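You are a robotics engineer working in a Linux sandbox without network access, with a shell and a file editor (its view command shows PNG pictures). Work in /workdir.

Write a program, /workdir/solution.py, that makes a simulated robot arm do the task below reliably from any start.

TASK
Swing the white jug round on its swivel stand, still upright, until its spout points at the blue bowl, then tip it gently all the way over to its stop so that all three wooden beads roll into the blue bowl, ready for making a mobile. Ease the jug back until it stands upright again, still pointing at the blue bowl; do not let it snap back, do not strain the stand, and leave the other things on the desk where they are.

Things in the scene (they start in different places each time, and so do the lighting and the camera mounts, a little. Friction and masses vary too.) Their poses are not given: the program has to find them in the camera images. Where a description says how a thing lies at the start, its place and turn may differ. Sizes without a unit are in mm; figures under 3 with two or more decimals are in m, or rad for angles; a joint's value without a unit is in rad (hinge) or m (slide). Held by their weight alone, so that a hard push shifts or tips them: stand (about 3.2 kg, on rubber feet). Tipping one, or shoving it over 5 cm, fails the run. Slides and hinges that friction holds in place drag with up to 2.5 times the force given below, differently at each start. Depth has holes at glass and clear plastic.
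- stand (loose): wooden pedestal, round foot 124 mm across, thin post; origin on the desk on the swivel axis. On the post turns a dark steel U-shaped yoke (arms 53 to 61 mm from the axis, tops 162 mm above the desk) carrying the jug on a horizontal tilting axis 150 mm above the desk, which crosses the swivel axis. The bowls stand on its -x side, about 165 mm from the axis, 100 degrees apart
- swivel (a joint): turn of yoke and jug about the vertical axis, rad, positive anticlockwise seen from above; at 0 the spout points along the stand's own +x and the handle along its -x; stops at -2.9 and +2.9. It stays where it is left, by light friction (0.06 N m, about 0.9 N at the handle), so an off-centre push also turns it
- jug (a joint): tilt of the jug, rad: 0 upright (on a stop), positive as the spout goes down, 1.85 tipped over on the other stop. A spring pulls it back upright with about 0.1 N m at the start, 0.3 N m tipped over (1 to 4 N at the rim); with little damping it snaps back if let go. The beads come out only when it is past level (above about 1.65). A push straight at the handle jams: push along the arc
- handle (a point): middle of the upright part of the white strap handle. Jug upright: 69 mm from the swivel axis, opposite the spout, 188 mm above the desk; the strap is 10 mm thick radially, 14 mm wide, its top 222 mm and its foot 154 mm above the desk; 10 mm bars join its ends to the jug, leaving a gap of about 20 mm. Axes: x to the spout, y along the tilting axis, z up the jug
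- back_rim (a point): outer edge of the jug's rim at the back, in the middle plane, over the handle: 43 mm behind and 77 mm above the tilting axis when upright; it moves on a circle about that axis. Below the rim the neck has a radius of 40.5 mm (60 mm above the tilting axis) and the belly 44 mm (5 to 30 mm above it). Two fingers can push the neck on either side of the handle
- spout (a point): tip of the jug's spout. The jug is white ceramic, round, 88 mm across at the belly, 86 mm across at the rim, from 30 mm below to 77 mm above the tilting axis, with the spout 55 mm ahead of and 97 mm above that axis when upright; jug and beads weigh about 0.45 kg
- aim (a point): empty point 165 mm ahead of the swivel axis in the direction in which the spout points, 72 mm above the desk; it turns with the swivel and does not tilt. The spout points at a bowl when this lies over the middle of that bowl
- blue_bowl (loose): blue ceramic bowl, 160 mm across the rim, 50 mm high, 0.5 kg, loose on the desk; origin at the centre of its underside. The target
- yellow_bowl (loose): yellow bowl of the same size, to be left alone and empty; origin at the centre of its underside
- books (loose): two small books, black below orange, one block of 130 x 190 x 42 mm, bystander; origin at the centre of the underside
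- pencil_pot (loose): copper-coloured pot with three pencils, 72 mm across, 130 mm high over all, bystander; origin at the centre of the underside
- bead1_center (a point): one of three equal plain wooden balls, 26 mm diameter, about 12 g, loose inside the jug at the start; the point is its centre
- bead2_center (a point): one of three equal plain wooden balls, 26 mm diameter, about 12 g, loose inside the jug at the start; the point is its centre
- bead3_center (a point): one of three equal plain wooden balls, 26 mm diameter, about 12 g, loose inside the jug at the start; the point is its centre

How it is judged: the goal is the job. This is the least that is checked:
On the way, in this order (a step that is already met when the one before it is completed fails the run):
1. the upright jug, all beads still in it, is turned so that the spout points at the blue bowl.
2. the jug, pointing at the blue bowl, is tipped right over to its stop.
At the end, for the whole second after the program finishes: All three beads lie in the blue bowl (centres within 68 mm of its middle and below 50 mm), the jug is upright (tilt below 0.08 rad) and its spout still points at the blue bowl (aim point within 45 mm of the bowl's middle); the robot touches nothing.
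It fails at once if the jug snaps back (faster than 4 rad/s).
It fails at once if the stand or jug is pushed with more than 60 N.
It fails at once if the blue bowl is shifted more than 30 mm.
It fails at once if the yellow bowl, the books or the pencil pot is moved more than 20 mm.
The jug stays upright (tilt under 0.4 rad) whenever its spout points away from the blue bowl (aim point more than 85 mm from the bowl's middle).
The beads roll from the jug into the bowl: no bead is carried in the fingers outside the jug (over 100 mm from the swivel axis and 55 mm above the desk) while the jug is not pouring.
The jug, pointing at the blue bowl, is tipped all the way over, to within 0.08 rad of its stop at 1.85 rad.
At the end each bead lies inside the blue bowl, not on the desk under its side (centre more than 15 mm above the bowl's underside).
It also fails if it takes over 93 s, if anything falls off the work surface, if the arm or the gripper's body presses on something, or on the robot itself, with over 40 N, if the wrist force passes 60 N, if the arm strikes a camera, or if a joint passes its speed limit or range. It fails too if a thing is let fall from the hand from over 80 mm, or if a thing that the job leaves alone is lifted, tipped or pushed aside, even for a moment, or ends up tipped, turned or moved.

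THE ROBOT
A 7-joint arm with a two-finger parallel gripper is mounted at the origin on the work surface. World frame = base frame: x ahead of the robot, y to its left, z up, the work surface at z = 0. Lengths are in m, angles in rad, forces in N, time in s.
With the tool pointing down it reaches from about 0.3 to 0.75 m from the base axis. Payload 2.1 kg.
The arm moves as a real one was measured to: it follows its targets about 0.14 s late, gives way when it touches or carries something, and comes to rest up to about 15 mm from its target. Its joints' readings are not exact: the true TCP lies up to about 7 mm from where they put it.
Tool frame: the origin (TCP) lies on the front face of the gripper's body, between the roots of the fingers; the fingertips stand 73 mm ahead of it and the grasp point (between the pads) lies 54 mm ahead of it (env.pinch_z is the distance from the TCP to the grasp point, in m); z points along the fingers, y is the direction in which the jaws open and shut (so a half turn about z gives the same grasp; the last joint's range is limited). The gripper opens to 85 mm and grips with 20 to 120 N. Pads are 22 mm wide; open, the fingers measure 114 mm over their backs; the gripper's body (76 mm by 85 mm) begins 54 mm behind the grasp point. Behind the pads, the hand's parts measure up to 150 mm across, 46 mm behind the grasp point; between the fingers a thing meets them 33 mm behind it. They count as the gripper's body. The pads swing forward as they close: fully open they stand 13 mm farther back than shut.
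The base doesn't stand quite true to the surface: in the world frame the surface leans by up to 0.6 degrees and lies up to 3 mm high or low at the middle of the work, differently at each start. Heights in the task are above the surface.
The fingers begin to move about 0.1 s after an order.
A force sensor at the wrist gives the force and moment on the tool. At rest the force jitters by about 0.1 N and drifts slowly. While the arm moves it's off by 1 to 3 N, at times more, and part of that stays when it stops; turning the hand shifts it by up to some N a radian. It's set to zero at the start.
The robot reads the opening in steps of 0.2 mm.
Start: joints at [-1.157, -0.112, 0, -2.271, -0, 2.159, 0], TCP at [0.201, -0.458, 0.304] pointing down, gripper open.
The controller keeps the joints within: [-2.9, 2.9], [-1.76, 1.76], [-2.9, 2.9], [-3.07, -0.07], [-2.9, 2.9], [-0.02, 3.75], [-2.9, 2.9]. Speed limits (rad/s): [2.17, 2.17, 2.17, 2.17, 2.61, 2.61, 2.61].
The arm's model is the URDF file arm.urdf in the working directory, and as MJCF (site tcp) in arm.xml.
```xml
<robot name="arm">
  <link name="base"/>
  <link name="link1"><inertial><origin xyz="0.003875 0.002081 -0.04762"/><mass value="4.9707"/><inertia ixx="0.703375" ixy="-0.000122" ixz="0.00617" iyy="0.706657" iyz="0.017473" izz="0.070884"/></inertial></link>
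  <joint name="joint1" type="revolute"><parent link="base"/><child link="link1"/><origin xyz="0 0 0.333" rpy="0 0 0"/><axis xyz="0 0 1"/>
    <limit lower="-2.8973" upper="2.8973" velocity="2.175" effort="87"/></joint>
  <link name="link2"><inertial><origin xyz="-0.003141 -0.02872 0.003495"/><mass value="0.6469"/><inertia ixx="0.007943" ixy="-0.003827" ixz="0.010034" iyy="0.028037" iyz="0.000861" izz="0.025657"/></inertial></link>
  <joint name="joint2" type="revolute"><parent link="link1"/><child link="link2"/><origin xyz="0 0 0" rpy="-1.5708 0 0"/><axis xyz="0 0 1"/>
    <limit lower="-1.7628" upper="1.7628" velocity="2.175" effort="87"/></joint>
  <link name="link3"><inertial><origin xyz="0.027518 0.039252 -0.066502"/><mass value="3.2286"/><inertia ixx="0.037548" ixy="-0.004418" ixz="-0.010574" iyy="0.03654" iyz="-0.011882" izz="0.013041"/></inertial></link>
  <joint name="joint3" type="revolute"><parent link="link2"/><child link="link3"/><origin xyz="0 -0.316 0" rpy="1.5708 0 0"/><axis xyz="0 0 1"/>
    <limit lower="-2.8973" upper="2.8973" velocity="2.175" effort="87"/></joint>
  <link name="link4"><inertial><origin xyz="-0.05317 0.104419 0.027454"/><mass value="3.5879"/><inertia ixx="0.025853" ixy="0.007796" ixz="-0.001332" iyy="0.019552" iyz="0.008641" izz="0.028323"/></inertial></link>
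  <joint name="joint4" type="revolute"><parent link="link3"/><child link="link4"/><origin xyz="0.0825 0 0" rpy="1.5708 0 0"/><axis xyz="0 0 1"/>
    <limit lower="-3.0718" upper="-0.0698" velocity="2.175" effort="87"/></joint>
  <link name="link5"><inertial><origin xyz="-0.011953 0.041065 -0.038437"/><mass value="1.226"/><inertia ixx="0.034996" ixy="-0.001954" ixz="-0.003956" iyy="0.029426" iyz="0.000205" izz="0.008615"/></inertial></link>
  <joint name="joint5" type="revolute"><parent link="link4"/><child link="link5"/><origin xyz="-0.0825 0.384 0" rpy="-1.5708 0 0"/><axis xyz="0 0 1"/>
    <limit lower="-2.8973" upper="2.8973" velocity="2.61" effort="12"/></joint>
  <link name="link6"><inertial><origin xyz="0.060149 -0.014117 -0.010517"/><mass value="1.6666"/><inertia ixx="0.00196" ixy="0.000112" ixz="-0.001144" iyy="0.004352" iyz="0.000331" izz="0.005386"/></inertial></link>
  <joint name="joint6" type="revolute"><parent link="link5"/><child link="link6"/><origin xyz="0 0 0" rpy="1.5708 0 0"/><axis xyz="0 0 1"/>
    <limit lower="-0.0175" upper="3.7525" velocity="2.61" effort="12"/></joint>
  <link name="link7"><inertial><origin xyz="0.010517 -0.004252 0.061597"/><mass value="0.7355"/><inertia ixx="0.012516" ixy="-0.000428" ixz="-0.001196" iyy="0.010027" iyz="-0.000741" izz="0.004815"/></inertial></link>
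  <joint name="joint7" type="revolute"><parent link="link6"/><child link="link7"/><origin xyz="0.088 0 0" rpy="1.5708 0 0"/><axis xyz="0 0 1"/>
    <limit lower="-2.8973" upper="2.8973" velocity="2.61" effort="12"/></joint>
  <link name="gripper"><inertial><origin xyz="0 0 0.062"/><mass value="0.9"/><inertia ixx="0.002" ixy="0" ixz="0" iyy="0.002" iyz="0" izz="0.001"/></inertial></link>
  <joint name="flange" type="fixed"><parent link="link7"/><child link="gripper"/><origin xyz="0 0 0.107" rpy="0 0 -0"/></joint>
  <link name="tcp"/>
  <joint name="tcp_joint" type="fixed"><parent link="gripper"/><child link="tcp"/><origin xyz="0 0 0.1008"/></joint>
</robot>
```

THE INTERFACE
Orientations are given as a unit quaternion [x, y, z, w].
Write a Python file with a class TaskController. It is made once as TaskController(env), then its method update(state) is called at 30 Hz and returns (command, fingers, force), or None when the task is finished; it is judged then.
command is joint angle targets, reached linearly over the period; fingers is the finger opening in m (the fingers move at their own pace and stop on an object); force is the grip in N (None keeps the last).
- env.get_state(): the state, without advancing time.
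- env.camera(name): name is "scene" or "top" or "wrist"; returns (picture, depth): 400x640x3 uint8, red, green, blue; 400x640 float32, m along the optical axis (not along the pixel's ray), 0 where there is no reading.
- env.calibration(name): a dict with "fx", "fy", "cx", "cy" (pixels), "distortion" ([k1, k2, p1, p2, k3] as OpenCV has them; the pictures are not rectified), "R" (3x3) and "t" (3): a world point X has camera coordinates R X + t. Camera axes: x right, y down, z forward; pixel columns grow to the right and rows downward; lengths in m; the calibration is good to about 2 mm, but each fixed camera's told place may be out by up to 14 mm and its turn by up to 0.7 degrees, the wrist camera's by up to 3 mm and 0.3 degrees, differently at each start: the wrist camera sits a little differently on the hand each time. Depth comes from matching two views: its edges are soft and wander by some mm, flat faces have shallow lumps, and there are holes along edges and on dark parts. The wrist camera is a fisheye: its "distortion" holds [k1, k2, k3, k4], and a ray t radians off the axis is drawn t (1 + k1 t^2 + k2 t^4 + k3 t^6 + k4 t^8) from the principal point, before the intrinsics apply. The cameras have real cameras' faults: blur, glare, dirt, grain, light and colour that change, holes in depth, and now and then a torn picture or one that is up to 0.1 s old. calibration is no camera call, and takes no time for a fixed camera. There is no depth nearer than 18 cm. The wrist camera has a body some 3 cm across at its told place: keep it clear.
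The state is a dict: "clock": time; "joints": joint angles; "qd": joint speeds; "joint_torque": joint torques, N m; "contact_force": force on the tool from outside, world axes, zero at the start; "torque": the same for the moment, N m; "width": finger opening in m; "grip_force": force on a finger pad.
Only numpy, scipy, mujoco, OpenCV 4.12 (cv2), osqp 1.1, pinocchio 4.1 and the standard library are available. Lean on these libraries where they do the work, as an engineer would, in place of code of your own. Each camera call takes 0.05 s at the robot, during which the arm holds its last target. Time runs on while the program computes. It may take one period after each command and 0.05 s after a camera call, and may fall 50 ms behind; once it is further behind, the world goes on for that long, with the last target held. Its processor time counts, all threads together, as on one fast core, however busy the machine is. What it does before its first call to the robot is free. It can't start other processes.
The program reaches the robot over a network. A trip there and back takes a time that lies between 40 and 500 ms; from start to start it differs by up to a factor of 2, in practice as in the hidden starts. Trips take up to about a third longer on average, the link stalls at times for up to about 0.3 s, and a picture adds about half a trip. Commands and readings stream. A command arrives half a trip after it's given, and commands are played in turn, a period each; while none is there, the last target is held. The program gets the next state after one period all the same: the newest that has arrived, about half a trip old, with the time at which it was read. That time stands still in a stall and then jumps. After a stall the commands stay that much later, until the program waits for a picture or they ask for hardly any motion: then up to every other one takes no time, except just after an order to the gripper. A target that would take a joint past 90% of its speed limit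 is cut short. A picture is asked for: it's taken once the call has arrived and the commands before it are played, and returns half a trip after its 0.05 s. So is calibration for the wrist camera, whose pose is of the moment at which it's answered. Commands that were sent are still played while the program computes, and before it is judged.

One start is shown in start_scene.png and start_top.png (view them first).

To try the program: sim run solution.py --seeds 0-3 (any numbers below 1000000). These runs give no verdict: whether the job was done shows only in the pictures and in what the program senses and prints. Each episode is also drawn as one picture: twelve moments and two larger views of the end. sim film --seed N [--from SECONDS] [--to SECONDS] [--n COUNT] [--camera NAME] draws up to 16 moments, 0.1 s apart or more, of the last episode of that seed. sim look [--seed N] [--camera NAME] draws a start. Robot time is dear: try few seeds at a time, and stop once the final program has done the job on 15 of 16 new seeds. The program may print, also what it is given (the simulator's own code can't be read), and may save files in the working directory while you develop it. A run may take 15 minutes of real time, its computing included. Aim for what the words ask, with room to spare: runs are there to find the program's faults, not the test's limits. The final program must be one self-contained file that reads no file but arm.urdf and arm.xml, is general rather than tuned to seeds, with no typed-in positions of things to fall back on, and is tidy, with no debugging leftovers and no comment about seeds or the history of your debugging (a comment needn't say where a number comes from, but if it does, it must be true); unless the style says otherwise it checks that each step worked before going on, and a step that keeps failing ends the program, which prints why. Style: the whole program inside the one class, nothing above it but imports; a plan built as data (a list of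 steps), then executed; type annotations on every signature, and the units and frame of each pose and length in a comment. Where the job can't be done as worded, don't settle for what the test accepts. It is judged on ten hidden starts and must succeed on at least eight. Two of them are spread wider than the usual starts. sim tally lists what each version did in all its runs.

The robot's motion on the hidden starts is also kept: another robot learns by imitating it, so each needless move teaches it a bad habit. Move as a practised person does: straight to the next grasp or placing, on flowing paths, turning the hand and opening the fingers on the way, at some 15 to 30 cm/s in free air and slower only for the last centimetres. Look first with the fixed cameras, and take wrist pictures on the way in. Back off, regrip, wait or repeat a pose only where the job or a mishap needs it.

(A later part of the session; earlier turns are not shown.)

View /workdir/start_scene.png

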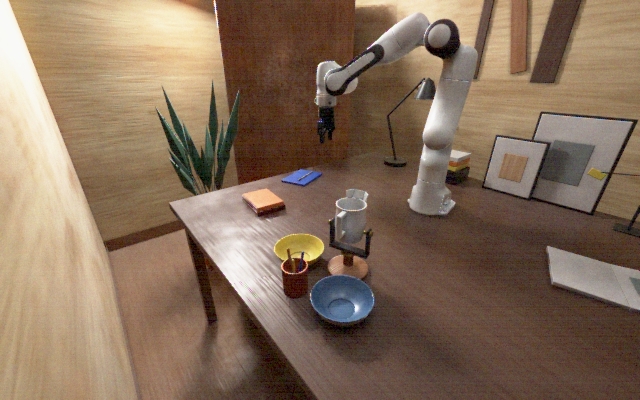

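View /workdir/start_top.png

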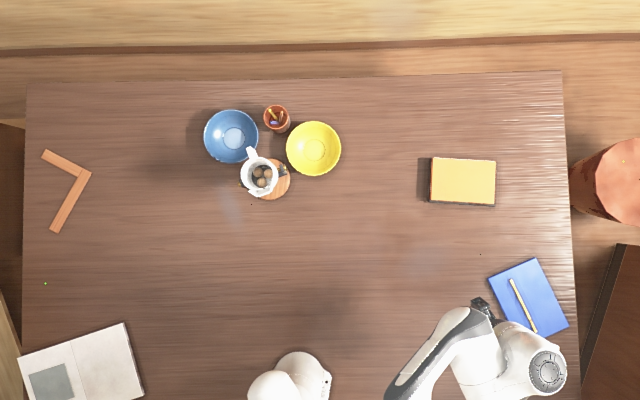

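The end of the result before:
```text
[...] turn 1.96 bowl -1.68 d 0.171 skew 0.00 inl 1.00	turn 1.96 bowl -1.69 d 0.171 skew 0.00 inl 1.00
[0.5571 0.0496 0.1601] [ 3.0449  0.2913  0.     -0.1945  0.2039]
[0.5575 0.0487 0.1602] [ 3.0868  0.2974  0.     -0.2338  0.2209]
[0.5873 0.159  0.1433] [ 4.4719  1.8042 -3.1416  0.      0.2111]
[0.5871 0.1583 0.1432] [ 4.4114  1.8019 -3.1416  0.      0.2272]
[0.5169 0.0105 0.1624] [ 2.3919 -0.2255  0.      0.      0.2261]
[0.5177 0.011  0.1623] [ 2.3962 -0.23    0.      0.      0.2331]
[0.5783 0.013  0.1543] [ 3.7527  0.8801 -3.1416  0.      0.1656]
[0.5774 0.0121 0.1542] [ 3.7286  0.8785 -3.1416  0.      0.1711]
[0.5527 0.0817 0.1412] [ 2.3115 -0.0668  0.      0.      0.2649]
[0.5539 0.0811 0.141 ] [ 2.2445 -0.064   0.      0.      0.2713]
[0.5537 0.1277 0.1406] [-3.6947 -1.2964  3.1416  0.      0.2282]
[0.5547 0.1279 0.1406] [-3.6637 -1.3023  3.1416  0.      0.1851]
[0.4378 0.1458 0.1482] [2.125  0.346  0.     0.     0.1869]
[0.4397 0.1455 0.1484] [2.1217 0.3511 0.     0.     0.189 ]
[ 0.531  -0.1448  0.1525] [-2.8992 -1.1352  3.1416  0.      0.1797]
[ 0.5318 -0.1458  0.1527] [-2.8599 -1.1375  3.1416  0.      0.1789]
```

```bash
cd /workdir; cat solution.py wrap.txt > dev.py; rm logs/d_*; for s in 109 112 116 103; do sim run dev.py --seeds $s & done | grep -v drawn; wait; python multi.py
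cat solution.py - > inject.py <<'E'

Base=TaskController
class TaskController(Base):
    done=set()
    def once(s,k):
        new=k not in s.done; s.done.add(k); return new
    def _swing(s):
        for i,c in enumerate(super()._swing()):
            yield c
            if i==35 and s.once('s'): raise s.Fault('injected')
    def _pour(s):
        for c in super()._pour():
            yield c
            if s.row[8]>1.0 and s.once('p'): raise s.Fault('injected')
    def _confirm(s):
        if s.once('c'): raise s.Fault('injected')
        super()._confirm()
E
sim run inject.py --seeds 122
```

View /workdir/pics/b.png

View /workdir/pics/a.png

```text
seed 112: ran (19.27 s, 0.15 s of it while the program computed)
  peaks (forces smoothed over 0.04 s; joint_speed as a share of its limit): {'wrist_N': 8.76, 'joint_speed': 0.48}
  printed:
    Done: 3 beads in the bowl, jug upright, aim 2 mm off.
    /workdir/logs/d_0.583_-0.023.pkl
seed 109: ran (19.45 s, 0.15 s of it while the program computed)
  peaks (forces smoothed over 0.04 s; joint_speed as a share of its limit): {'wrist_N': 11.93, 'joint_speed': 0.48}
  printed:
    Done: 3 beads in the bowl, jug upright, aim 4 mm off.
    /workdir/logs/d_0.633_-0.009.pkl
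1 run
seed 116: ran (18.9 s, 0.14 s of it while the program computed)
  peaks (forces smoothed over 0.04 s; joint_speed as a share of its limit): {'wrist_N': 12.3, 'joint_speed': 0.46}
  printed:
    Done: 3 beads in the bowl, jug upright, aim 1 mm off.
    /workdir/logs/d_0.518_-0.051.pkl
seed 103: ran (18.95 s, 0.12 s of it while the program computed)
  peaks (forces smoothed over 0.04 s; joint_speed as a share of its limit): {'wrist_N': 10.72, 'joint_speed': 0.56}
  printed:
    Done: 3 beads in the bowl, jug upright, aim 2 mm off.
    /workdir/logs/d_0.465_-0.123.pkl
1 run
1 run
1 run
0.465_-0.123 turn 0.0 swing r 61-64 z 56-60 | h 59-68 stop plan 2.06 z 25.5 Fz 10.4 Fh 4.3 q7 2.21
0.518_-0.051 turn -3.1 swing r 57-62 z 57-58 | h 58-64 stop plan 1.98 z 30.1 Fz 10.7 Fh 7.4 q7 1.41
0.583_-0.023 turn 3.1 swing r 58-62 z 55-59 | h 58-63 stop plan 2.01 z 25.4 Fz 9.2 Fh 3.0 q7 1.89
0.633_-0.009 turn 3.1 swing r 58-62 z 57-61 | h 58-65 stop plan 2.08 z 25.4 Fz 11.0 Fh 4.8 q7 1.74
seed 122: ran (35.95 s, 0.1 s of it while the program computed)
  peaks (forces smoothed over 0.04 s; joint_speed as a share of its limit): {'wrist_N': 9.99, 'joint_speed': 0.46}
  printed:
    swing failed: injected
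    pour failed: injected
    confirm failed: injected
    Done: 3 beads in the bowl, jug upright, aim 0 mm off.
seed 122 drawn, picture: /workdir/pics/film_53_122.png
1 run
```

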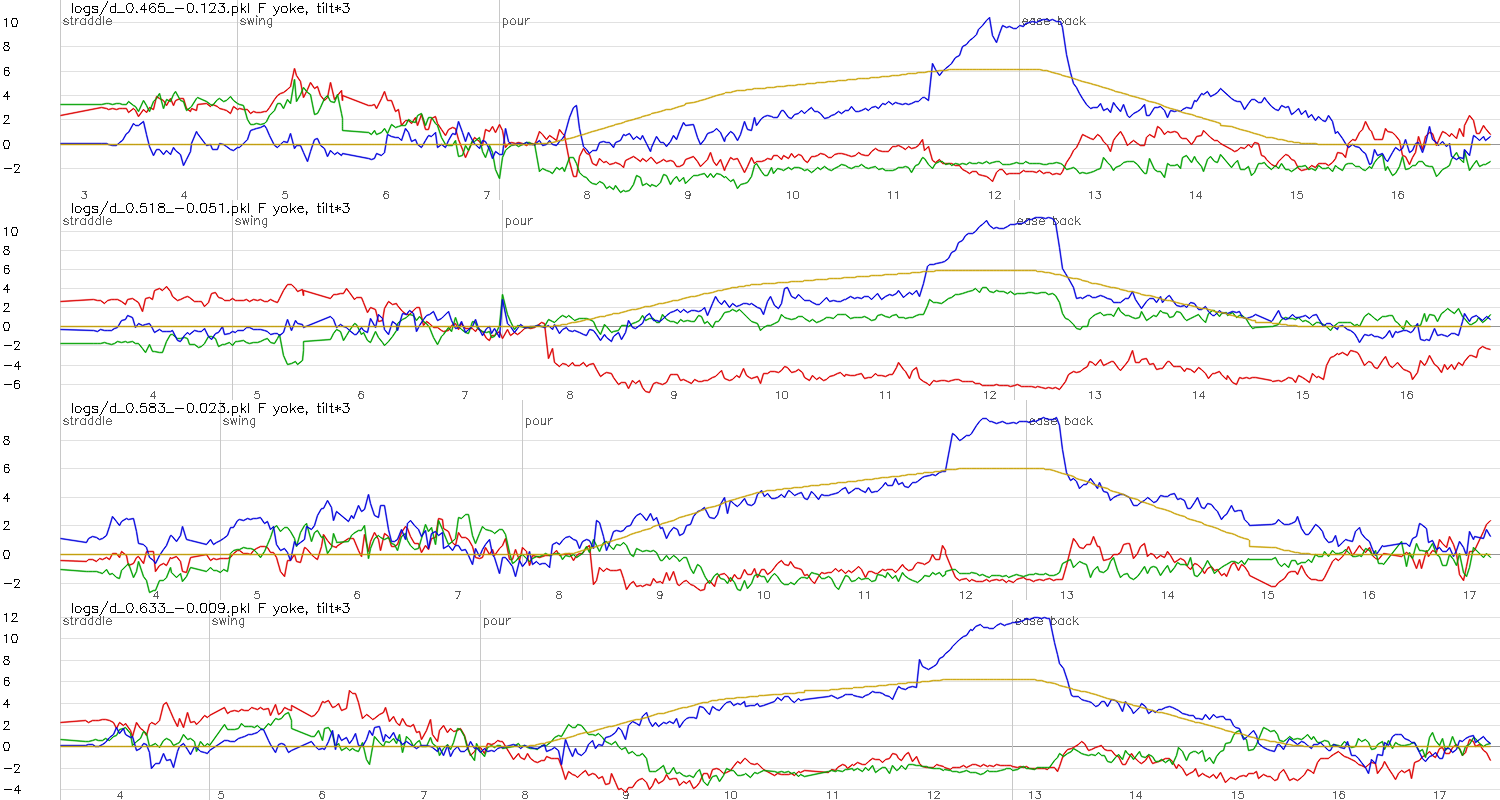

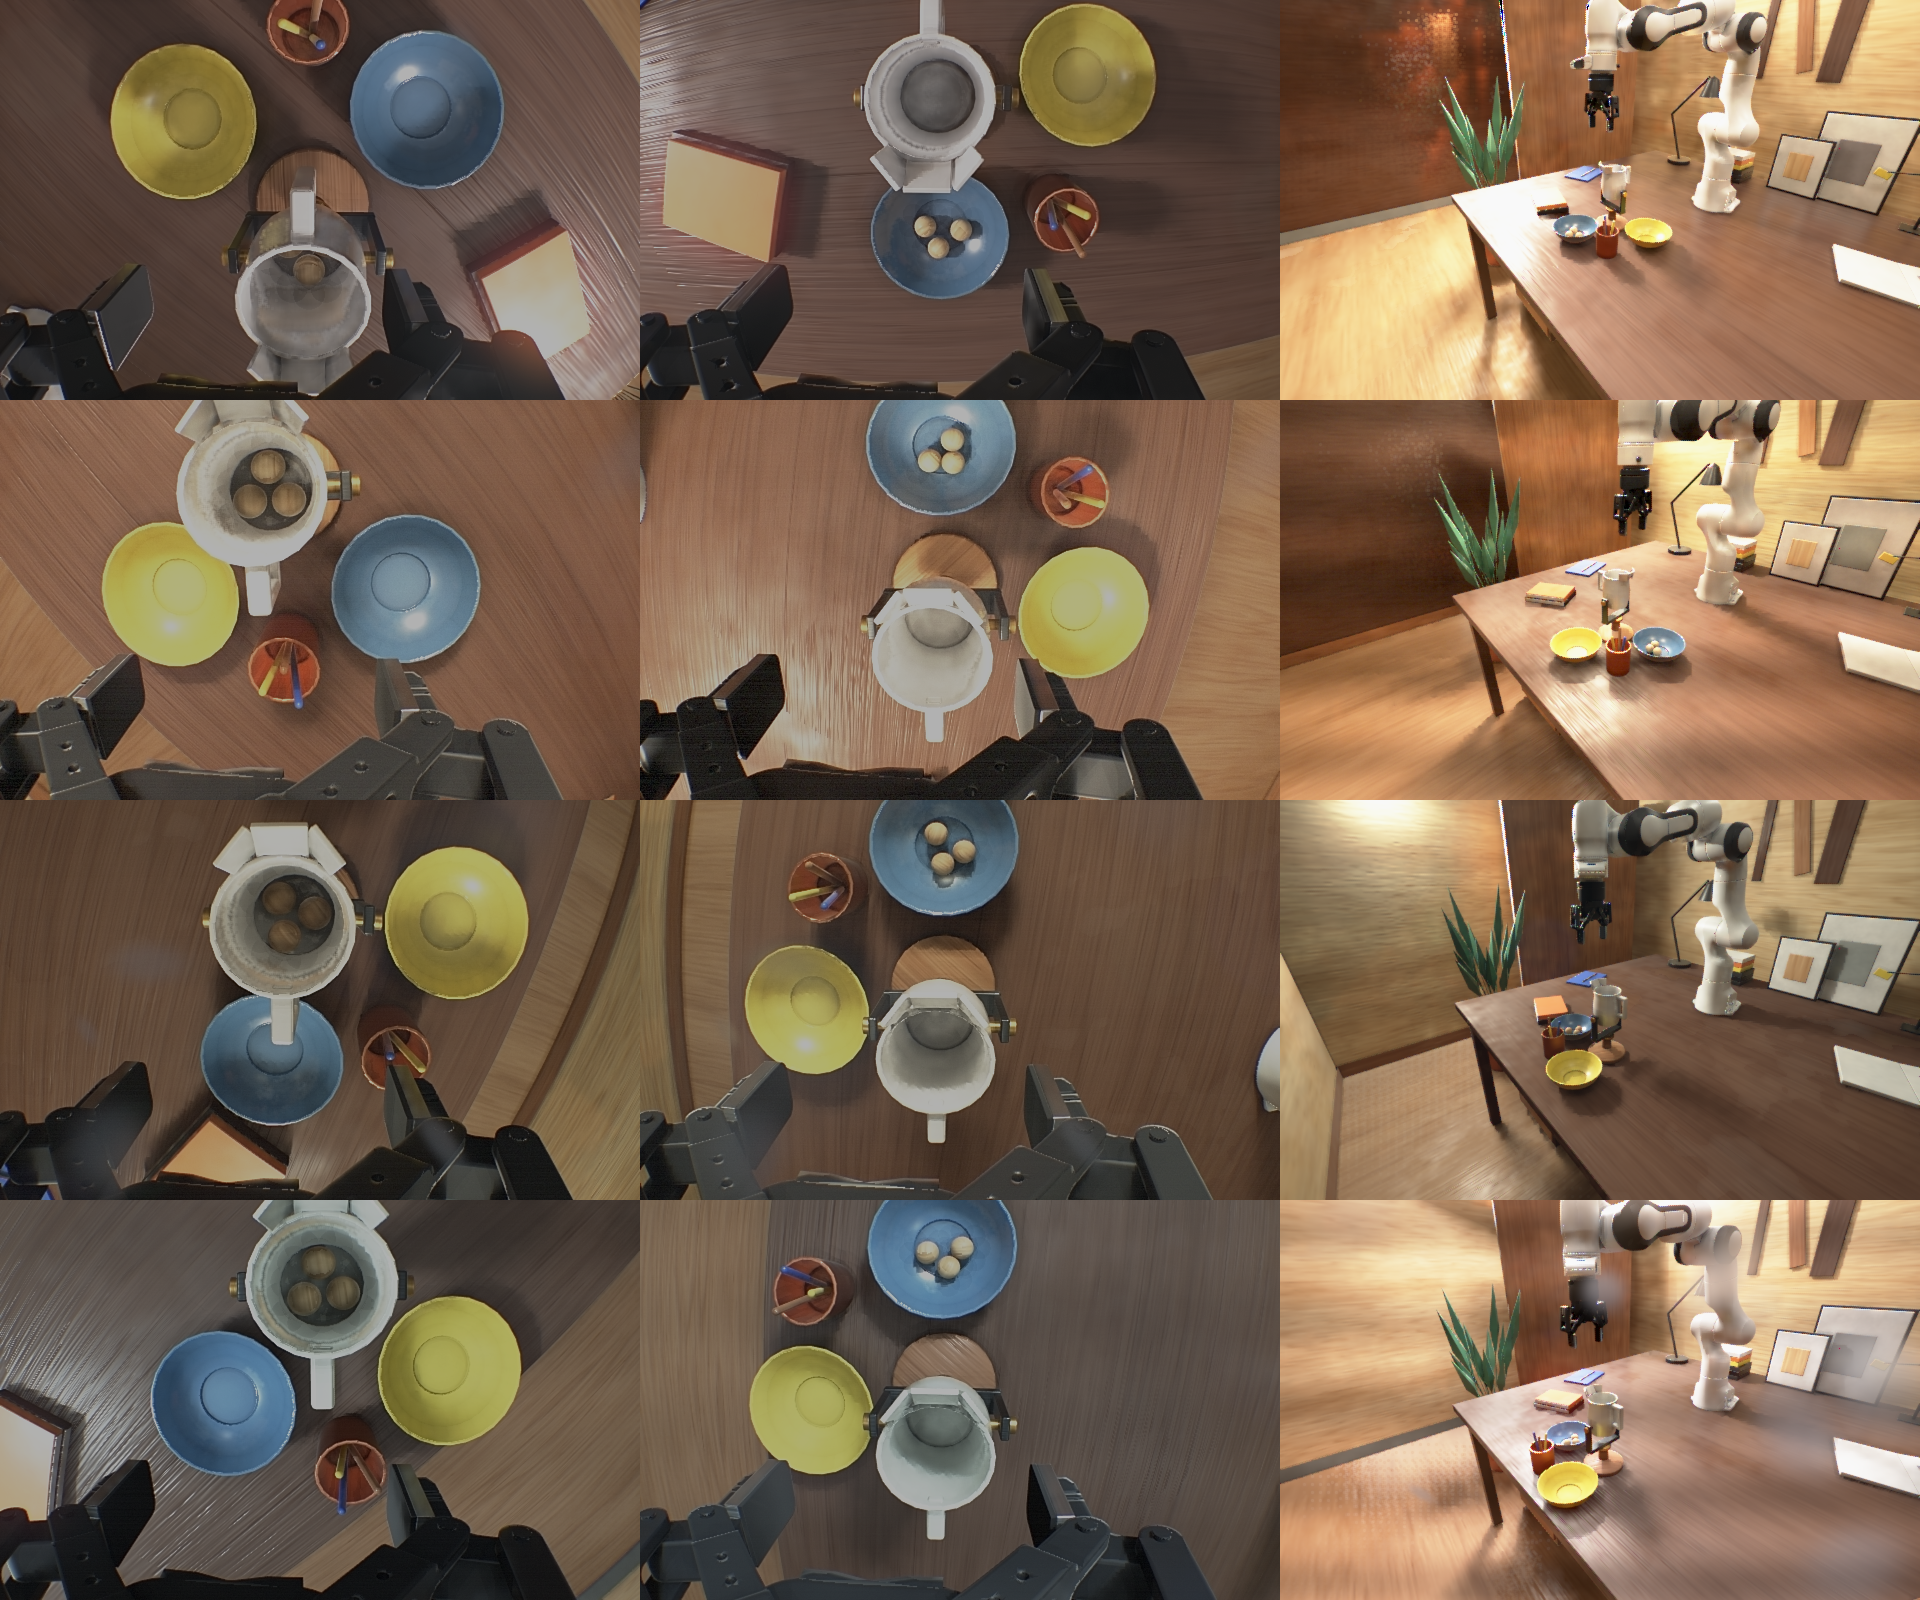

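```bash
cd /workdir; python - <<'E'
s=open('solution.py').read()
def rep(a,b):
    global s
    assert s.count(a)==1,(s.count(a),a); s=s.replace(a,b)
def between(a,b,new):
    global s
    i=s.index(a); j=s.index(b,i); s=s[:i]+new+s[j:]
rep("[0, 1.8, 3.3, 4.5], [0.0, 1.45, self.FULL_TILT, self.FULL_TILT + 0.35]","[0, 1.8, 3.3, 5.0], [0.0, 1.45, self.FULL_TILT, self.FULL_TILT + 0.5]")
between("        free = self._force()  # N","                raise self.Fault(f\"the jug jammed",'''        light = self._force()  # N, world, while the jug is hardly tipped and needs little push
        level = 0.0  # N, the further downward push that holds the jug about level
        for command in self._follow(path):
            tilt = self.row[8]
            if tilt < 0.3:  # the sensor's offset shifts as the arm sets off
                light = self._force()
            push = light - self._force()
            if np.linalg.norm(push[:2]) > 8.0 or -push[2] > 18.0:
''')
rep("self._hold(0.6)  # the last bead rolls out","self._hold(0.4)  # the last bead rolls out")
between("        costs = {}\n","    def _ramp",'''        def cost(turn: float) -> float:
            rows = [self._place(yaw, x, 0.0, self.FORK) for yaw, x in (
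                (self.spout_yaw, self.STRADDLE[0]), (self.bowl_yaw, self.STRADDLE[0]),
                (self.bowl_yaw, -self.STRADDLE[0]))]
            for row in rows:
                row[3] += turn - self.hand_turn
            first, upright, tipped = (abs(self._skew(row)) for row in rows)
            return 10 * max(upright, tipped) + first + 0.01 * abs(rows[0][3])

        return min(np.pi * np.arange(-4, 5), key=cost)

''')
rep("times: Any, values: Any","times: ArrayLike, values: ArrayLike")
rep("import numpy as np\n","import numpy as np\nfrom numpy.typing import ArrayLike\n")
rep("yaws: np.ndarray)","yaws: ArrayLike)")
rep("run: Callable[[], Any]  #","run: Callable[[], Optional[Generator]]  #")
between("    # The arm's servo","    JOINT_STIFFNESS","""    # A model of the arm's servo: a spring and damper in each joint (N m/rad, N m s/rad), another
    # at the flange (N/m and N s/m, then turning), and the joints' friction and steady bias (N m).
""")
rep("and from a height (m) to a bead's radius above it.","and just above a height (m).")
rep("    # The highest that the fingertips go (z, world), by their distance from the base axis.\n    CEILING = ((0.68, 0.72, 0.75), (0.42, 0.35, 0.30))\n    WRIST_RANGE = 2.78  # rad, the part of the last joint's range that is planned with\n","    WRIST_RANGE = 2.78  # rad, the part of the last joint's range that is planned with\n    # Distances from the base axis and the highest that the fingertips go there, m, world.\n    CEILING = ((0.68, 0.72, 0.75), (0.42, 0.35, 0.30))\n")
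rep("    GRIP = 20.0  # N","    GRIP = 20.0  # N, the gripper's lightest")
rep("        above = goal + [0, 0, 0.04, 0, 0.02, 0, 0, 0, 0]\n","        above = goal.copy()\n        above[[2, 4]] += 0.04, 0.02  # m, higher and more open\n")
rep("        slack = self.row - self._place(start, *self.STRADDLE, self.FORK)\n","        skew = self.row - self._place(start, *self.STRADDLE, self.FORK)  # fades on the way\n")
rep("(1 - share) * slack","(1 - share) * skew")
rep("        short = self._kin","        # How far the fingertips have stayed above their place at the stop, m.\n        short = self._kin")
rep("        local = (points - pivot) @ self._turn(yaw)\n","        local = (points - pivot) @ self._turn(yaw)  # m, jug frame\n        # The handle's top bar gives the yaw best.\n")
rep('''        root = np.array''','''        # The spout is three facets between two edges, given in mm.
        root = np.array''')
rep("        return np.clip(targets, low + self.JOINT_MARGIN, high - self.JOINT_MARGIN), row[4], self.GRIP","        targets = np.clip(targets, low + self.JOINT_MARGIN, high - self.JOINT_MARGIN)\n        return targets, row[4], self.GRIP")
open('solution.py','w').write(s)
E
python off2.py | diff - o2.txt && echo same; OMP_NUM_THREADS=1 python off.py | head -4; awk 'length>100' solution.py; cat solution.py
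```

```text
same
[0.5571 0.0496 0.1601] [ 3.0449  0.2913  0.     -0.1945  0.213 ]
[0.5575 0.0487 0.1602] [ 3.0868  0.2974  0.     -0.2338  0.2053]
[0.5873 0.159  0.1433] [ 4.4719  1.8042 -3.1416  0.      0.201 ]
[0.5871 0.1583 0.1432] [ 4.4114  1.8019 -3.1416  0.      0.2386]
        run: Callable[[], Optional[Generator]]  # returns the step's commands, or None if it only looks
        """The point between the fingertips (m), the tool's axes and that point's Jacobian, world."""
            error = np.r_[tip - place, Rotation.from_matrix(wanted @ axes.T).as_rotvec(), -joints[2]]
from collections import deque
from typing import Any, Callable, Generator, NamedTuple, Optional

import cv2
import mujoco
import numpy as np
from numpy.typing import ArrayLike
from scipy.optimize import least_squares
from scipy.spatial import cKDTree
from scipy.spatial.transform import Rotation


class TaskController:
    """Swings the jug round to the blue bowl, pours the beads and eases the jug back.

    The hand points down throughout and its fingers straddle the handle like a loose fork: they
    push the handle sideways to swing the jug and push the neck to tip it, so that an error of a
    few mm slides off and does not strain the stand.

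    Units are m, rad, s and N. Frames:
      world: the robot's base frame. A "yaw" is a turn about its z axis.
      yoke:  origin where the swivel and tilting axes cross, x to the spout, z up; does not tilt.
      jug:   the yoke frame, tilted with the jug.
    A path has one row per period, with these columns:
      0-2: the point between the fingertips (world)    3: the yaw of the tool's x axis
      4: the finger opening    5-7: the fingers' expected push (world)    8: the jug's tilt
    """

    Command = tuple[np.ndarray, float, float]  # joint targets (rad), opening (m), grip (N)
    Motion = Generator[Command, None, None]

    class Step(NamedTuple):
        name: str
        run: Callable[[], Optional[Generator]]  # returns the step's commands, or None if it only looks
        resume: str  # the step to go on from after a failure

    class Fault(Exception):
        """A step's check did not pass."""

    PERIOD = 1 / 30  # s
    TRIES = 3  # failures of one step that end the program

    # The things; lengths in m.
    AXIS_HEIGHT = 0.150  # tilting axis above the desk
    FULL_TILT = 1.85  # rad
    HANDLE_WIDTH = 0.014
    BOWL_RADIUS = 0.080
    BOWL_HEIGHT = 0.050
    BOWL_DISTANCE = 0.165  # from the swivel axis
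    BOWL_SPACING = np.radians(100)  # rad between the bowls, about the swivel axis
    SPRING = (0.1, 0.3)  # N m, upright and tipped over
    BEADS = 3

    # The hand; lengths in m.
    TIP = 0.0725  # fingertips ahead of the TCP, tool z
    FLANGE = -0.1008  # flange, tool z
    PAD_WIDTH = 0.022  # along tool x
    OPEN = 0.085
    FORK = 0.020  # opening that straddles the handle loosely
    GRIP = 20.0  # N, the gripper's lightest
    WRIST_RANGE = 2.78  # rad, the part of the last joint's range that is planned with
    # Distances from the base axis and the highest that the fingertips go there, m, world.
    CEILING = ((0.68, 0.72, 0.75), (0.42, 0.35, 0.30))

    # Places of the fingertips as (x, z) in the yoke frame, m.
    LOOK = (-0.055, 0.170)  # high enough for the wrist camera to measure the jug's depth
    STRADDLE = (-0.062, 0.057)  # either side of the handle's top, clear of the rim
    CLEAR = (-0.062, 0.115)  # off the handle and higher than the spout
    REVIEW = (0.058, 0.205)  # the wrist camera sees the jug and the bowl, either way round

    # A model of the arm's servo: a spring and damper in each joint (N m/rad, N m s/rad), another
    # at the flange (N/m and N s/m, then turning), and the joints' friction and steady bias (N m).
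    JOINT_STIFFNESS = np.diag([40.0, 30, 50, 25, 35, 25, 10])
    JOINT_DAMPING = np.diag([4.0, 6, 5, 5, 3, 2, 1])
    FLANGE_STIFFNESS = np.diag([400.0, 400, 400, 15, 15, 15])
    FLANGE_DAMPING = np.diag([37.0, 37, 37, 2, 2, 2])
    FRICTION = np.array([1.05, 1.3, 0.5, 0.88, 0.3, 0.33, 0.36])
    TORQUE_BIAS = np.array([-0.25, -1.35, 0.05, 0.6, 0.0, 0.0, 0.0])
    JOINT_MARGIN = 0.03  # rad kept between a target and the end of the joint's range

    def __init__(self, env: Any) -> None:
        self.env = env
        self.model = mujoco.MjModel.from_xml_path("arm.xml")
        self.data = mujoco.MjData(self.model)
        self.jug_surface = cKDTree(self._jug_points())

        self.state: dict[str, Any] = {}
        self.joints = np.zeros(7)  # planned joint angles, rad
        self.speeds = np.zeros(7)  # planned joint speeds, rad/s
        self.sliding = np.zeros(7)  # way each joint last moved, -1 to 1
        self.trim = np.zeros(3)  # force that takes out the remaining tracking error, N, world
        self.row = np.zeros(9)  # the last path row sent
        self.trail: deque[np.ndarray] = deque(maxlen=18)  # fingertip places lately sent, m, world
        self.forces: deque[np.ndarray] = deque(maxlen=18)  # latest wrist forces, N, world
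        self.fresh = True  # whether the state is newer than the one before
        self.stray = 0.0  # distance of the fingertips from the trail, m

        self.pivot = np.zeros(3)  # origin of the yoke frame, m, world
        self.spout_yaw = 0.0  # rad, not wrapped, so that it runs to bowl_yaw between the stops
        self.bowl_yaw = 0.0  # rad, from the swivel axis to the blue bowl
        self.hand_turn = 0.0  # the hand's yaw less the spout's, a multiple of pi
        self.bowl = np.zeros(3)  # the blue bowl's underside from the pivot, m, world axes
        self.poured = 0  # beads seen in the bowl

        self.plan = [
            self.Step("survey", self._survey, "survey"),
            self.Step("approach", self._approach, "approach"),
            self.Step("measure", self._measure, "measure"),
            self.Step("straddle", self._straddle, "approach"),
            self.Step("swing", self._swing, "approach"),
            self.Step("pour", self._pour, "approach"),
            self.Step("ease back", self._ease_back, "approach"),
            self.Step("inspect", self._inspect, "inspect"),
            self.Step("confirm", self._confirm, "approach"),
        ]
        self.program = self._execute()

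    def update(self, state: dict[str, Any]) -> Optional[Command]:
        self.fresh = state["clock"] != self.state.get("clock")
        self.state = state
        self.forces.append(np.array(state["contact_force"]))
        return next(self.program, None)

    def _execute(self) -> Motion:
        """Runs the plan. After a failure the hand lets the jug back and comes clear of it."""
        self.joints = np.array(self.state["joints"])
        tip, axes, _ = self._kinematics(self.joints)
        self.row[:5] = *tip, np.arctan2(axes[1, 0], axes[0, 0]), self.OPEN
        self.trail.extend([tip] * self.trail.maxlen)
        names = [step.name for step in self.plan]
        failures = dict.fromkeys(names, 0)
        index = 0
        while index < len(self.plan):
            step = self.plan[index]
            try:
                yield from step.run() or ()
                index += 1
            except self.Fault as fault:
                print(f"{step.name} failed: {fault}")
                failures[step.name] += 1
                if step.resume != step.name:
                    yield from self._back_off()
                if failures[step.name] == self.TRIES:
                    print(f"Giving up: {step.name} failed {self.TRIES} times.")
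                    return
                index = names.index(step.resume)

    # ---------------------------------------------------------------- steps

    def _survey(self) -> None:
        """Finds the jug and the bowls from above and settles which way round to hold the hand."""
        picture, points, rays, eye = self._shoot("top")
        desk = self._desk_plane(points)
        heights = points[..., 2] - points[..., :2] @ desk[:2] - desk[2]  # m above the desk
        self.pivot, yaw = self._find_jug(points, heights, desk)

        # Where each pixel's ray passes the bowls' rim height: (x, y) from the swivel axis, m.
        rim_z = self.pivot[2] - self.AXIS_HEIGHT + self.BOWL_HEIGHT
        at_rim = eye[:2] + rays[..., :2] * (rim_z - eye[2]) / rays[..., 2:] - self.pivot[:2]
        colours = cv2.blur(picture, (3, 3)).astype(np.float32)
        self.bowl = np.r_[self._find_blue_bowl(colours, heights, at_rim), -self.AXIS_HEIGHT]
        self.bowl_yaw = np.arctan2(self.bowl[1], self.bowl[0])

        # The swivel's stops lie between the two bowls, so the spout must not pass there.
        side = max((-1, 1), key=lambda side: self._yellowness(
            self.bowl_yaw + side * self.BOWL_SPACING, colours, heights, at_rim))
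        swivel_zero = self.bowl_yaw + side * (self.BOWL_SPACING / 2 - np.pi)
        self.spout_yaw = swivel_zero + self._wrap(yaw - swivel_zero)
        self.hand_turn = self._choose_hand_turn()

    def _approach(self) -> Motion:
        """Brings the hand over the handle, rising early so as to pass over the jug."""
        goal = self._place(self.spout_yaw, *self.LOOK, self.OPEN)
        goal[3] += self._skew(goal)
        start = self.row
        duration = max(np.linalg.norm(goal[:3] - start[:3]) / 0.28, abs(goal[3] - start[3]) / 1.4)
        share = self._ramp([0, duration], [0, 1])
        path = start + np.outer(share, goal - start)
        path[:, 2] = goal[2] + (start[2] - goal[2]) * (1 - share) ** 2
        yield from self._follow(self._smooth(path, 0.7))
        yield from self._hold(0.1)
        if self.stray > 0.02:
            raise self.Fault(f"the hand stopped {self.stray * 1000:.0f} mm from its goal")

    def _measure(self) -> None:
        """Refines the jug's pose with the wrist camera."""
        self._refit(self._shoot("wrist")[1])

    def _straddle(self) -> Motion:
        """Lowers the fingers either side of the handle, closing them to a loose fork."""
        goal = self._place(self.spout_yaw, *self.STRADDLE, self.FORK)
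        skew = self._skew(goal)
        goal[3:5] += skew, self.PAD_WIDTH * np.tan(abs(skew))
        above = goal.copy()
        above[[2, 4]] += 0.04, 0.02  # m, higher and more open
        path = self._ramp([0, 0.4, 0.85], [self.row, above, goal])
        for command in self._follow(self._smooth(path, 0.5)):
            if self._jolt()[2] > 8.0:
                raise self.Fault("the fingers came down on something")
            yield command

    def _swing(self) -> Motion:
        """Carries the handle round, then nips it: that squares the jug and shows it came along."""
        start, turn = self.spout_yaw, self.bowl_yaw - self.spout_yaw
        skew = self.row - self._place(start, *self.STRADDLE, self.FORK)  # fades on the way
        shares = self._ramp([0, max(abs(turn) / 1.3, 0.2)], [0, 1])
        path = np.array([self._place(start + share * turn, *self.STRADDLE, self.FORK)
                         + (1 - share) * skew for share in shares])
        path[-1, 4] = self.HANDLE_WIDTH - 0.005
        for command in self._follow(self._smooth(path, 0.7)):
            ahead = self.pivot - self.row[:3]
            self.spout_yaw += self._wrap(np.arctan2(ahead[1], ahead[0]) - self.spout_yaw)
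            if np.linalg.norm(self._jolt()[:2]) > 10.0:
                raise self.Fault("the jug would not turn")
            yield command
        for command in self._hold(1.0):
            if (self.state["grip_force"] > self.GRIP / 2
                    and abs(self.state["width"] - self.HANDLE_WIDTH) < 0.003):
                return
            yield command
        raise self.Fault("the handle is not between the fingers")

    def _pour(self) -> Motion:
        """Pushes the neck along its arc, slowly once past level, until the stop is felt."""
        if self.poured == self.BEADS:
            return
        tilts = self._ramp([0, 1.8, 3.3, 5.0], [0.0, 1.45, self.FULL_TILT, self.FULL_TILT + 0.5])
        closing = self._ramp([0, 0.25], [self.row, self._push(0.0)])
        path = self._smooth(np.vstack([closing[:-1], [self._push(tilt) for tilt in tilts]]), 0.5)
        path[:, 4] = self.FORK
        light = self._force()  # N, world, while the jug is hardly tipped and needs little push
        level = 0.0  # N, the further downward push that holds the jug about level
        for command in self._follow(path):
            tilt = self.row[8]
            if tilt < 0.3:  # the sensor's offset shifts as the arm sets off
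                light = self._force()
            push = light - self._force()
            if np.linalg.norm(push[:2]) > 8.0 or -push[2] > 18.0:
                raise self.Fault(f"the jug jammed at a tilt of {tilt:.2f} rad")
            yield command
            if tilt < 1.65:
                level += 0.2 * (-push[2] - level)
            elif tilt > self.FULL_TILT and -push[2] > level + 4.0:
                break
        else:
            raise self.Fault("the stop was not felt")
        yield from self._hold(0.4)  # the last bead rolls out
        # How far the fingertips have stayed above their place at the stop, m.
        short = self._kinematics(self.state["joints"])[0][2] - self._push(self.FULL_TILT)[2]
        if short > 0.008:
            raise self.Fault(f"the fingers were held up {short * 1000:.0f} mm before the stop")

    def _ease_back(self) -> Motion:
        """Lets the spring bring the jug back against the fingers, then lifts the hand over it."""
        yield from self._follow(self._release_path(self.REVIEW))
        yield from self._hold(0.1)

    def _inspect(self) -> None:
        """Checks from above that the jug is upright and that no bead has gone astray."""
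        points = self._shoot("wrist")[1].reshape(-1, 3)
        self._refit(points)
        self.poured = self._count_beads(points - self.pivot - self.bowl, 0.045, 0.025)
        left = self._count_beads(points - self.pivot, 0.028, -0.006)
        if self.poured < self.BEADS and not left:
            raise self.Fault(f"{self.poured} beads are seen in the bowl and none in the jug")

    def _confirm(self) -> None:
        """Sends the hand back if the spout has wandered or a bead has stayed in the jug."""
        miss = abs(self.spout_yaw - self.bowl_yaw) * self.BOWL_DISTANCE  # m
        if miss > 0.030:
            raise self.Fault(f"the spout points {miss * 1000:.0f} mm beside the bowl's middle")
        if self.poured < self.BEADS:
            raise self.Fault("a bead is still in the jug")
        print(f"Done: {self.poured} beads in the bowl, jug upright, aim {miss * 1000:.0f} mm off.")

    def _back_off(self) -> Motion:
        """Lets the jug back if it is tipped and lifts the hand clear."""
        if self.row[2] < self.pivot[2] + self.CLEAR[1]:
            yield from self._follow(self._release_path(self.LOOK))

    # ---------------------------------------------------------------- paths

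    def _place(self, spout_yaw: float, x: float, z: float, opening: float) -> np.ndarray:
        """The path row with the fingertips at (x, z), m, in the yoke frame turned to spout_yaw."""
< truncated lines 293-333 >
..."""
        wrist = np.arctan2(row[1], row[0]) - row[3]
        return wrist - np.clip(wrist, -self.WRIST_RANGE, self.WRIST_RANGE)

    def _choose_hand_turn(self) -> float:
        """The half turns (rad) that keep the hand square to the jug while it pours, and as
        nearly so as the last joint allows where the swing begins."""
        def cost(turn: float) -> float:
            rows = [self._place(yaw, x, 0.0, self.FORK) for yaw, x in (
                (self.spout_yaw, self.STRADDLE[0]), (self.bowl_yaw, self.STRADDLE[0]),
                (self.bowl_yaw, -self.STRADDLE[0]))]
            for row in rows:
                row[3] += turn - self.hand_turn
            first, upright, tipped = (abs(self._skew(row)) for row in rows)
            return 10 * max(upright, tipped) + first + 0.01 * abs(rows[0][3])

        return min(np.pi * np.arange(-4, 5), key=cost)

    def _ramp(self, times: ArrayLike, values: ArrayLike) -> np.ndarray:
        """Joins values (numbers or rows) due at given times (s) linearly, one per period."""
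        values = np.asarray(values, float)
        clock = np.linspace(0, times[-1], int(times[-1] / self.PERIOD) + 2)
        return np.apply_along_axis(lambda column: np.interp(clock, times, column), 0, values)

    def _smooth(self, path: np.ndarray, blend: float) -> np.ndarray:
        """Rounds a path's start, corners and end over blend seconds, which it then lasts longer."""
        window = np.hanning(round(blend / self.PERIOD) + 2)[1:-1]
        count = len(window) - 1
        padded = np.vstack([[self.row] * count, path, [path[-1]] * count])
        return np.apply_along_axis(np.convolve, 0, padded, window / window.sum(), "valid")

    @staticmethod
    def _turn(yaw: float) -> np.ndarray:
        """The rotation matrix of a yaw (rad)."""
        cos, sin = np.cos(yaw), np.sin(yaw)
        return np.array([[cos, -sin, 0], [sin, cos, 0], [0, 0, 1]])

    @staticmethod
    def _wrap(angle: float) -> float:
        """An angle (rad) brought within a half turn of zero."""
        return (angle + np.pi) % (2 * np.pi) - np.pi

    # ---------------------------------------------------------------- arm

    def _follow(self, path: np.ndarray) -> Motion:
        """Sends a path, one row per period."""
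        for row in path:
            yield self._command(row)

    def _hold(self, duration: float) -> Motion:
        """Stays on the last row for a duration (s)."""
        yield from self._follow(np.tile(self.row, (round(duration / self.PERIOD), 1)))

    def _force(self) -> np.ndarray:
        """The force on the tool, averaged over the latest readings, N, world."""
        return np.mean(list(self.forces)[-4:], axis=0)

    def _jolt(self) -> np.ndarray:
        """The change in that force over about half a second, which leaves out the slow drift."""
        return self._force() - np.mean(list(self.forces)[:4], axis=0)

    def _command(self, row: np.ndarray) -> Command:
        """Joint targets that lead a path row by the torque that the soft servo must supply."""
        self._track()
        joints = self._solve(row[:3], row[3])
        speeds = (joints - self.joints) / self.PERIOD
        self.sliding = np.clip(self.sliding + (joints - self.joints) / 0.001, -1, 1)
        _, axes, jacobian = self._kinematics(joints)
        flange = jacobian.copy()
        flange[:3] += np.cross(jacobian[3:], axes[:, 2] * (self.FLANGE - self.TIP), axis=0)
        stiffness = self.JOINT_STIFFNESS + flange.T @ self.FLANGE_STIFFNESS @ flange
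        damping = self.JOINT_DAMPING + flange.T @ self.FLANGE_DAMPING @ flange

        torque = np.zeros(7)
        mujoco.mj_makeM(self.model, self.data)
        acceleration = np.clip((speeds - self.speeds) / self.PERIOD, -5, 5)
        mujoco.mj_mulM(self.model, self.data, torque, acceleration)
        torque += damping @ speeds + self.FRICTION * self.sliding
        torque += self.TORQUE_BIAS + jacobian[:3].T @ (row[5:8] + self.trim)

        self.joints, self.speeds, self.row = joints, speeds, row
        self.trail.append(row[:3])
        low, high = self.model.jnt_range.T
        targets = joints + np.linalg.solve(stiffness, torque)
        targets = np.clip(targets, low + self.JOINT_MARGIN, high - self.JOINT_MARGIN)
        return targets, row[4], self.GRIP

    def _track(self) -> None:
        """Integrates the fingertips' distance from the trail into the trim.

        The link's delay varies, so the reading is set against the nearest recent place. The trim
        is bounded, and leaks away while the jug is tipped, so as not to build up a push on it.
        """
        errors = np.array(self.trail)[:-3] - self._kinematics(self.state["joints"])[0]
        error = errors[np.argmin(np.linalg.norm(errors, axis=1))]
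        self.stray = np.linalg.norm(error)
        if self.fresh:
            leak = 4.0 if self.row[8] > 0 else 0.0  # 1/s
            self.trim = np.clip(self.trim + self.PERIOD * (1000 * error - leak * self.trim), -3, 3)

    def _kinematics(self, joints: np.ndarray) -> tuple[np.ndarray, np.ndarray, np.ndarray]:
        """The point between the fingertips (m), the tool's axes and that point's Jacobian, world."""
        self.data.qpos[:] = joints
        mujoco.mj_kinematics(self.model, self.data)
        mujoco.mj_comPos(self.model, self.data)
        site = self.data.site("tcp")
        axes = site.xmat.reshape(3, 3).copy()
        tip = site.xpos + self.TIP * axes[:, 2]
        jacobian = np.zeros((6, 7))
        mujoco.mj_jac(self.model, self.data, jacobian[:3], jacobian[3:], tip,
                      self.model.body("gripper").id)
        return tip, axes, jacobian

    def _solve(self, tip: np.ndarray, yaw: float) -> np.ndarray:
        """Joints (rad) for the fingertips at tip (m, world), pointing down, with the elbow up."""
        wanted = self._turn(yaw) @ np.diag([1.0, -1.0, -1.0])
        joints = self.joints.copy()
        for _ in range(3):
            place, axes, jacobian = self._kinematics(joints)
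            error = np.r_[tip - place, Rotation.from_matrix(wanted @ axes.T).as_rotvec(), -joints[2]]
            rows = np.vstack([jacobian, np.eye(7)[2]])
            joints += np.linalg.solve(rows.T @ rows + 1e-4 * np.eye(7), rows.T @ error)
        return joints

    # ---------------------------------------------------------------- cameras

    def _shoot(self, name: str) -> tuple[np.ndarray, np.ndarray, np.ndarray, np.ndarray]:
        """A picture, each pixel's point (m, NaN without depth) and ray, and the camera's place
        (m), all in the world frame. The wrist camera's fine pixels are thinned out."""
        picture, depth = self.env.camera(name)
        lens = self.env.calibration(name)
        stride = 3 if name == "wrist" else 1
        picture, depth = picture[::stride, ::stride], depth[::stride, ::stride]
        pixels = np.dstack(np.indices(depth.shape)[::-1]).astype(np.float32) * stride
        intrinsics = np.array([[lens["fx"], 0, lens["cx"]], [0, lens["fy"], lens["cy"]], [0, 0, 1]])
        undistort = cv2.fisheye.undistortPoints if name == "wrist" else cv2.undistortPoints
        flat = undistort(pixels.reshape(-1, 1, 2), intrinsics, np.asarray(lens["distortion"]))
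        rays = np.dstack([flat.reshape(pixels.shape), np.ones(depth.shape)]) @ lens["R"]
        eye = -lens["R"].T @ lens["t"]
        return picture, eye + rays * np.where(depth > 0, depth, np.nan)[..., None], rays, eye

    def _desk_plane(self, points: np.ndarray) -> np.ndarray:
        """(a, b, c) of the desk's surface z = a x + b y + c, m, world."""
        points = points[::4, ::4].reshape(-1, 3)
        points = points[(np.linalg.norm(points[:, :2], axis=1) < 0.8) & (abs(points[:, 2]) < 0.06)]
        if len(points) < 500:
            raise self.Fault("the desk is not to be seen")
        basis = np.c_[points[:, :2], np.ones(len(points))]
        plane = np.array([0, 0, np.median(points[:, 2])])
        for tolerance in (0.02, 0.01, 0.006):
            keep = abs(basis @ plane - points[:, 2]) < tolerance
            plane = np.linalg.lstsq(basis[keep], points[keep, 2], rcond=None)[0]
        return plane

    @staticmethod
    def _jug_points() -> np.ndarray:
        """Points on the jug's upper wall, handle and spout, m, jug frame."""
        levels = np.arange(0.020, 0.0775, 0.0015)
        radii = np.interp(levels, [0.030, 0.060, 0.077], [0.042, 0.0387, 0.0405])
        wall = [(radius * np.cos(angle), radius * np.sin(angle), z)
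                for z, radius in zip(levels, radii) for angle in np.arange(0, 2 * np.pi, 0.03)]
        across = np.linspace(-0.006, 0.006, 9)
        bar = [(x, y, 0.072) for x in np.arange(-0.073, -0.041, 0.0015) for y in across]
        strap = [(-0.073, y, z) for z in levels[levels < 0.072] for y in across]
        # The spout is three facets between two edges, given in mm.
        root = np.array([[30, -27, 77], [41, -11, 77], [41, 11, 77], [30, 27, 77]]) / 1000
        lip = np.array([[35, -32, 97], [54, -14, 97], [54, 14, 97], [35, 32, 97]]) / 1000
        spout = [np.linspace(edge[facet], edge[facet + 1], 18)
                 for edge in np.linspace(root, lip, 16) for facet in range(3)]
        return np.vstack([wall, bar, strap, *spout])

    def _fit_jug(self, points: np.ndarray, pivot: np.ndarray,
                 yaws: ArrayLike) -> tuple[np.ndarray, float, np.ndarray]:
        """Fits the upright jug to points (m, world), from a pivot (m, world) and the best of some
        yaws (rad). Returns its pivot, its yaw and each point's distance from it (m)."""
        def gaps(pose: np.ndarray) -> np.ndarray:
            return self.jug_surface.query((points - pose[:3]) @ self._turn(pose[3]))[0]

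        points = points[::len(points) // 500 + 1]
        yaw = min(yaws, key=lambda yaw: np.mean(gaps(np.r_[pivot, yaw]) ** 2))
        fit = least_squares(gaps, np.r_[pivot, yaw], loss="soft_l1", f_scale=0.003,
                            x_scale=[0.01, 0.01, 0.01, 0.15], ftol=1e-3, max_nfev=20)
        return fit.x[:3], fit.x[3], fit.fun

    def _find_jug(self, points: np.ndarray, heights: np.ndarray,
                  desk: np.ndarray) -> tuple[np.ndarray, float]:
        """The jug's pivot (m, world) and yaw (rad): the best fit among the things as tall as it."""
        reach = np.linalg.norm(points[..., :2], axis=-1)
        tall = (heights > 0.18) & (heights < 0.27) & (reach > 0.25) & (reach < 0.85)
        count, labels = cv2.connectedComponents(cv2.dilate(tall.astype(np.uint8), np.ones((7, 7))))
        fits = []
        for label in range(1, count):
            blob = points[tall & (labels == label)]
            if len(blob) < 150 or np.ptp(blob[:, :2], axis=0).max() > 0.18:
                continue
            centre = blob[:, :2].mean(axis=0)
            guess = np.r_[centre, desk @ [*centre, 1] + self.AXIS_HEIGHT]
            pivot, yaw, gaps = self._fit_jug(blob, guess, np.arange(0, 2 * np.pi, 0.15))
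            fits.append((gaps.mean(), np.r_[pivot[:2], guess[2]], yaw))
        if not fits or min(fit[0] for fit in fits) > 0.006:
            raise self.Fault("the jug is not to be seen")
        return min(fits, key=lambda fit: fit[0])[1:]

    def _find_blue_bowl(self, colours: np.ndarray, heights: np.ndarray,
                        at_rim: np.ndarray) -> np.ndarray:
        """The blue bowl's middle, (x, y) from the swivel axis, m, world axes."""
        blueness = (colours[..., 2] - colours[..., 0]) / (colours[..., 2] + colours[..., 0] + 1)
        near = ~(heights > 0.075) & (np.linalg.norm(at_rim, axis=-1) < 0.28)
        raised = cv2.dilate((heights > 0.012).astype(np.uint8), np.ones((7, 7))) > 0
        desk, bowl = np.percentile(blueness[near], [50, 96])
        mask = near & raised & (blueness > (desk + bowl) / 2)
        mask = cv2.morphologyEx(mask.astype(np.uint8), cv2.MORPH_CLOSE, np.ones((3, 3)))
        outlines = cv2.findContours(mask, cv2.RETR_EXTERNAL, cv2.CHAIN_APPROX_NONE)[0]
        if not outlines:
            raise self.Fault("the blue bowl is not to be seen")
        columns, rows = max(outlines, key=cv2.contourArea)[:, 0].T
        rim = at_rim[rows, columns]
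        fit = least_squares(lambda middle: np.linalg.norm(rim - middle, axis=1) - self.BOWL_RADIUS,
                            rim.mean(axis=0), loss="cauchy", f_scale=0.003)
        if np.mean(abs(fit.fun) < 0.007) < 0.4 or abs(np.hypot(*fit.x) - self.BOWL_DISTANCE) > 0.04:
            raise self.Fault("nothing blue beside the stand has the shape of the bowl")
        return fit.x

    def _yellowness(self, yaw: float, colours: np.ndarray, heights: np.ndarray,
                    at_rim: np.ndarray) -> float:
        """How yellow the low ground is where a bowl would stand at a yaw (rad) from the stand."""
        middle = self._turn(yaw)[:2, 0] * self.BOWL_DISTANCE
        within = np.linalg.norm(at_rim - middle, axis=-1) < 0.055
        _, green, blue = colours[within].T
        return np.median((green - blue) / (green + blue + 1) * (heights[within] < 0.03))

    def _refit(self, points: np.ndarray) -> None:
        """Updates the jug's pose from the wrist camera's points (m, world); it must be upright."""
        points = points.reshape(-1, 3)
        offsets = points - self.pivot
        points = points[(np.linalg.norm(offsets[:, :2], axis=1) < 0.115)
                        & (offsets[:, 2] > 0.045) & (offsets[:, 2] < 0.115)]
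        if len(points) < 200:
            raise self.Fault("the wrist camera does not see the jug")
        pivot, yaw, _ = self._fit_jug(points, self.pivot, [self.spout_yaw])
        pivot, yaw, gaps = self._fit_jug(points, pivot, yaw + np.arange(-1.0, 1.05, 0.1))
        local = (points - pivot) @ self._turn(yaw)  # m, jug frame
        # The handle's top bar gives the yaw best.
        bar = local[(local[:, 0] < -0.050) & (abs(local[:, 1]) < 0.015)
                    & (abs(local[:, 2] - 0.072) < 0.004)]
        if np.median(gaps) > 0.002 or len(bar) < 12:
            raise self.Fault("what the wrist camera sees does not fit an upright jug")
        self.pivot = pivot
        self.spout_yaw = yaw + np.arctan2(-bar[:, 1].mean(), -bar[:, 0].mean())

    def _count_beads(self, points: np.ndarray, radius: float, height: float) -> int:
        """Counts the beads' crowns among points (m, from a vessel's axis, z up): those within a
        radius (m) of the axis and just above a height (m)."""
        crowns = points[(np.linalg.norm(points[:, :2], axis=1) < radius)
                        & (points[:, 2] > height) & (points[:, 2] < height + 0.016), :2]
        for count in range(self.BEADS):
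            if len(crowns) == 0:
                return count
            support = cKDTree(crowns).query_ball_point(crowns, 0.009, return_length=True)
            if support.max() < 10:
                return count
            crowns = crowns[np.linalg.norm(crowns - crowns[support.argmax()], axis=1) > 0.017]
        return self.BEADS
```

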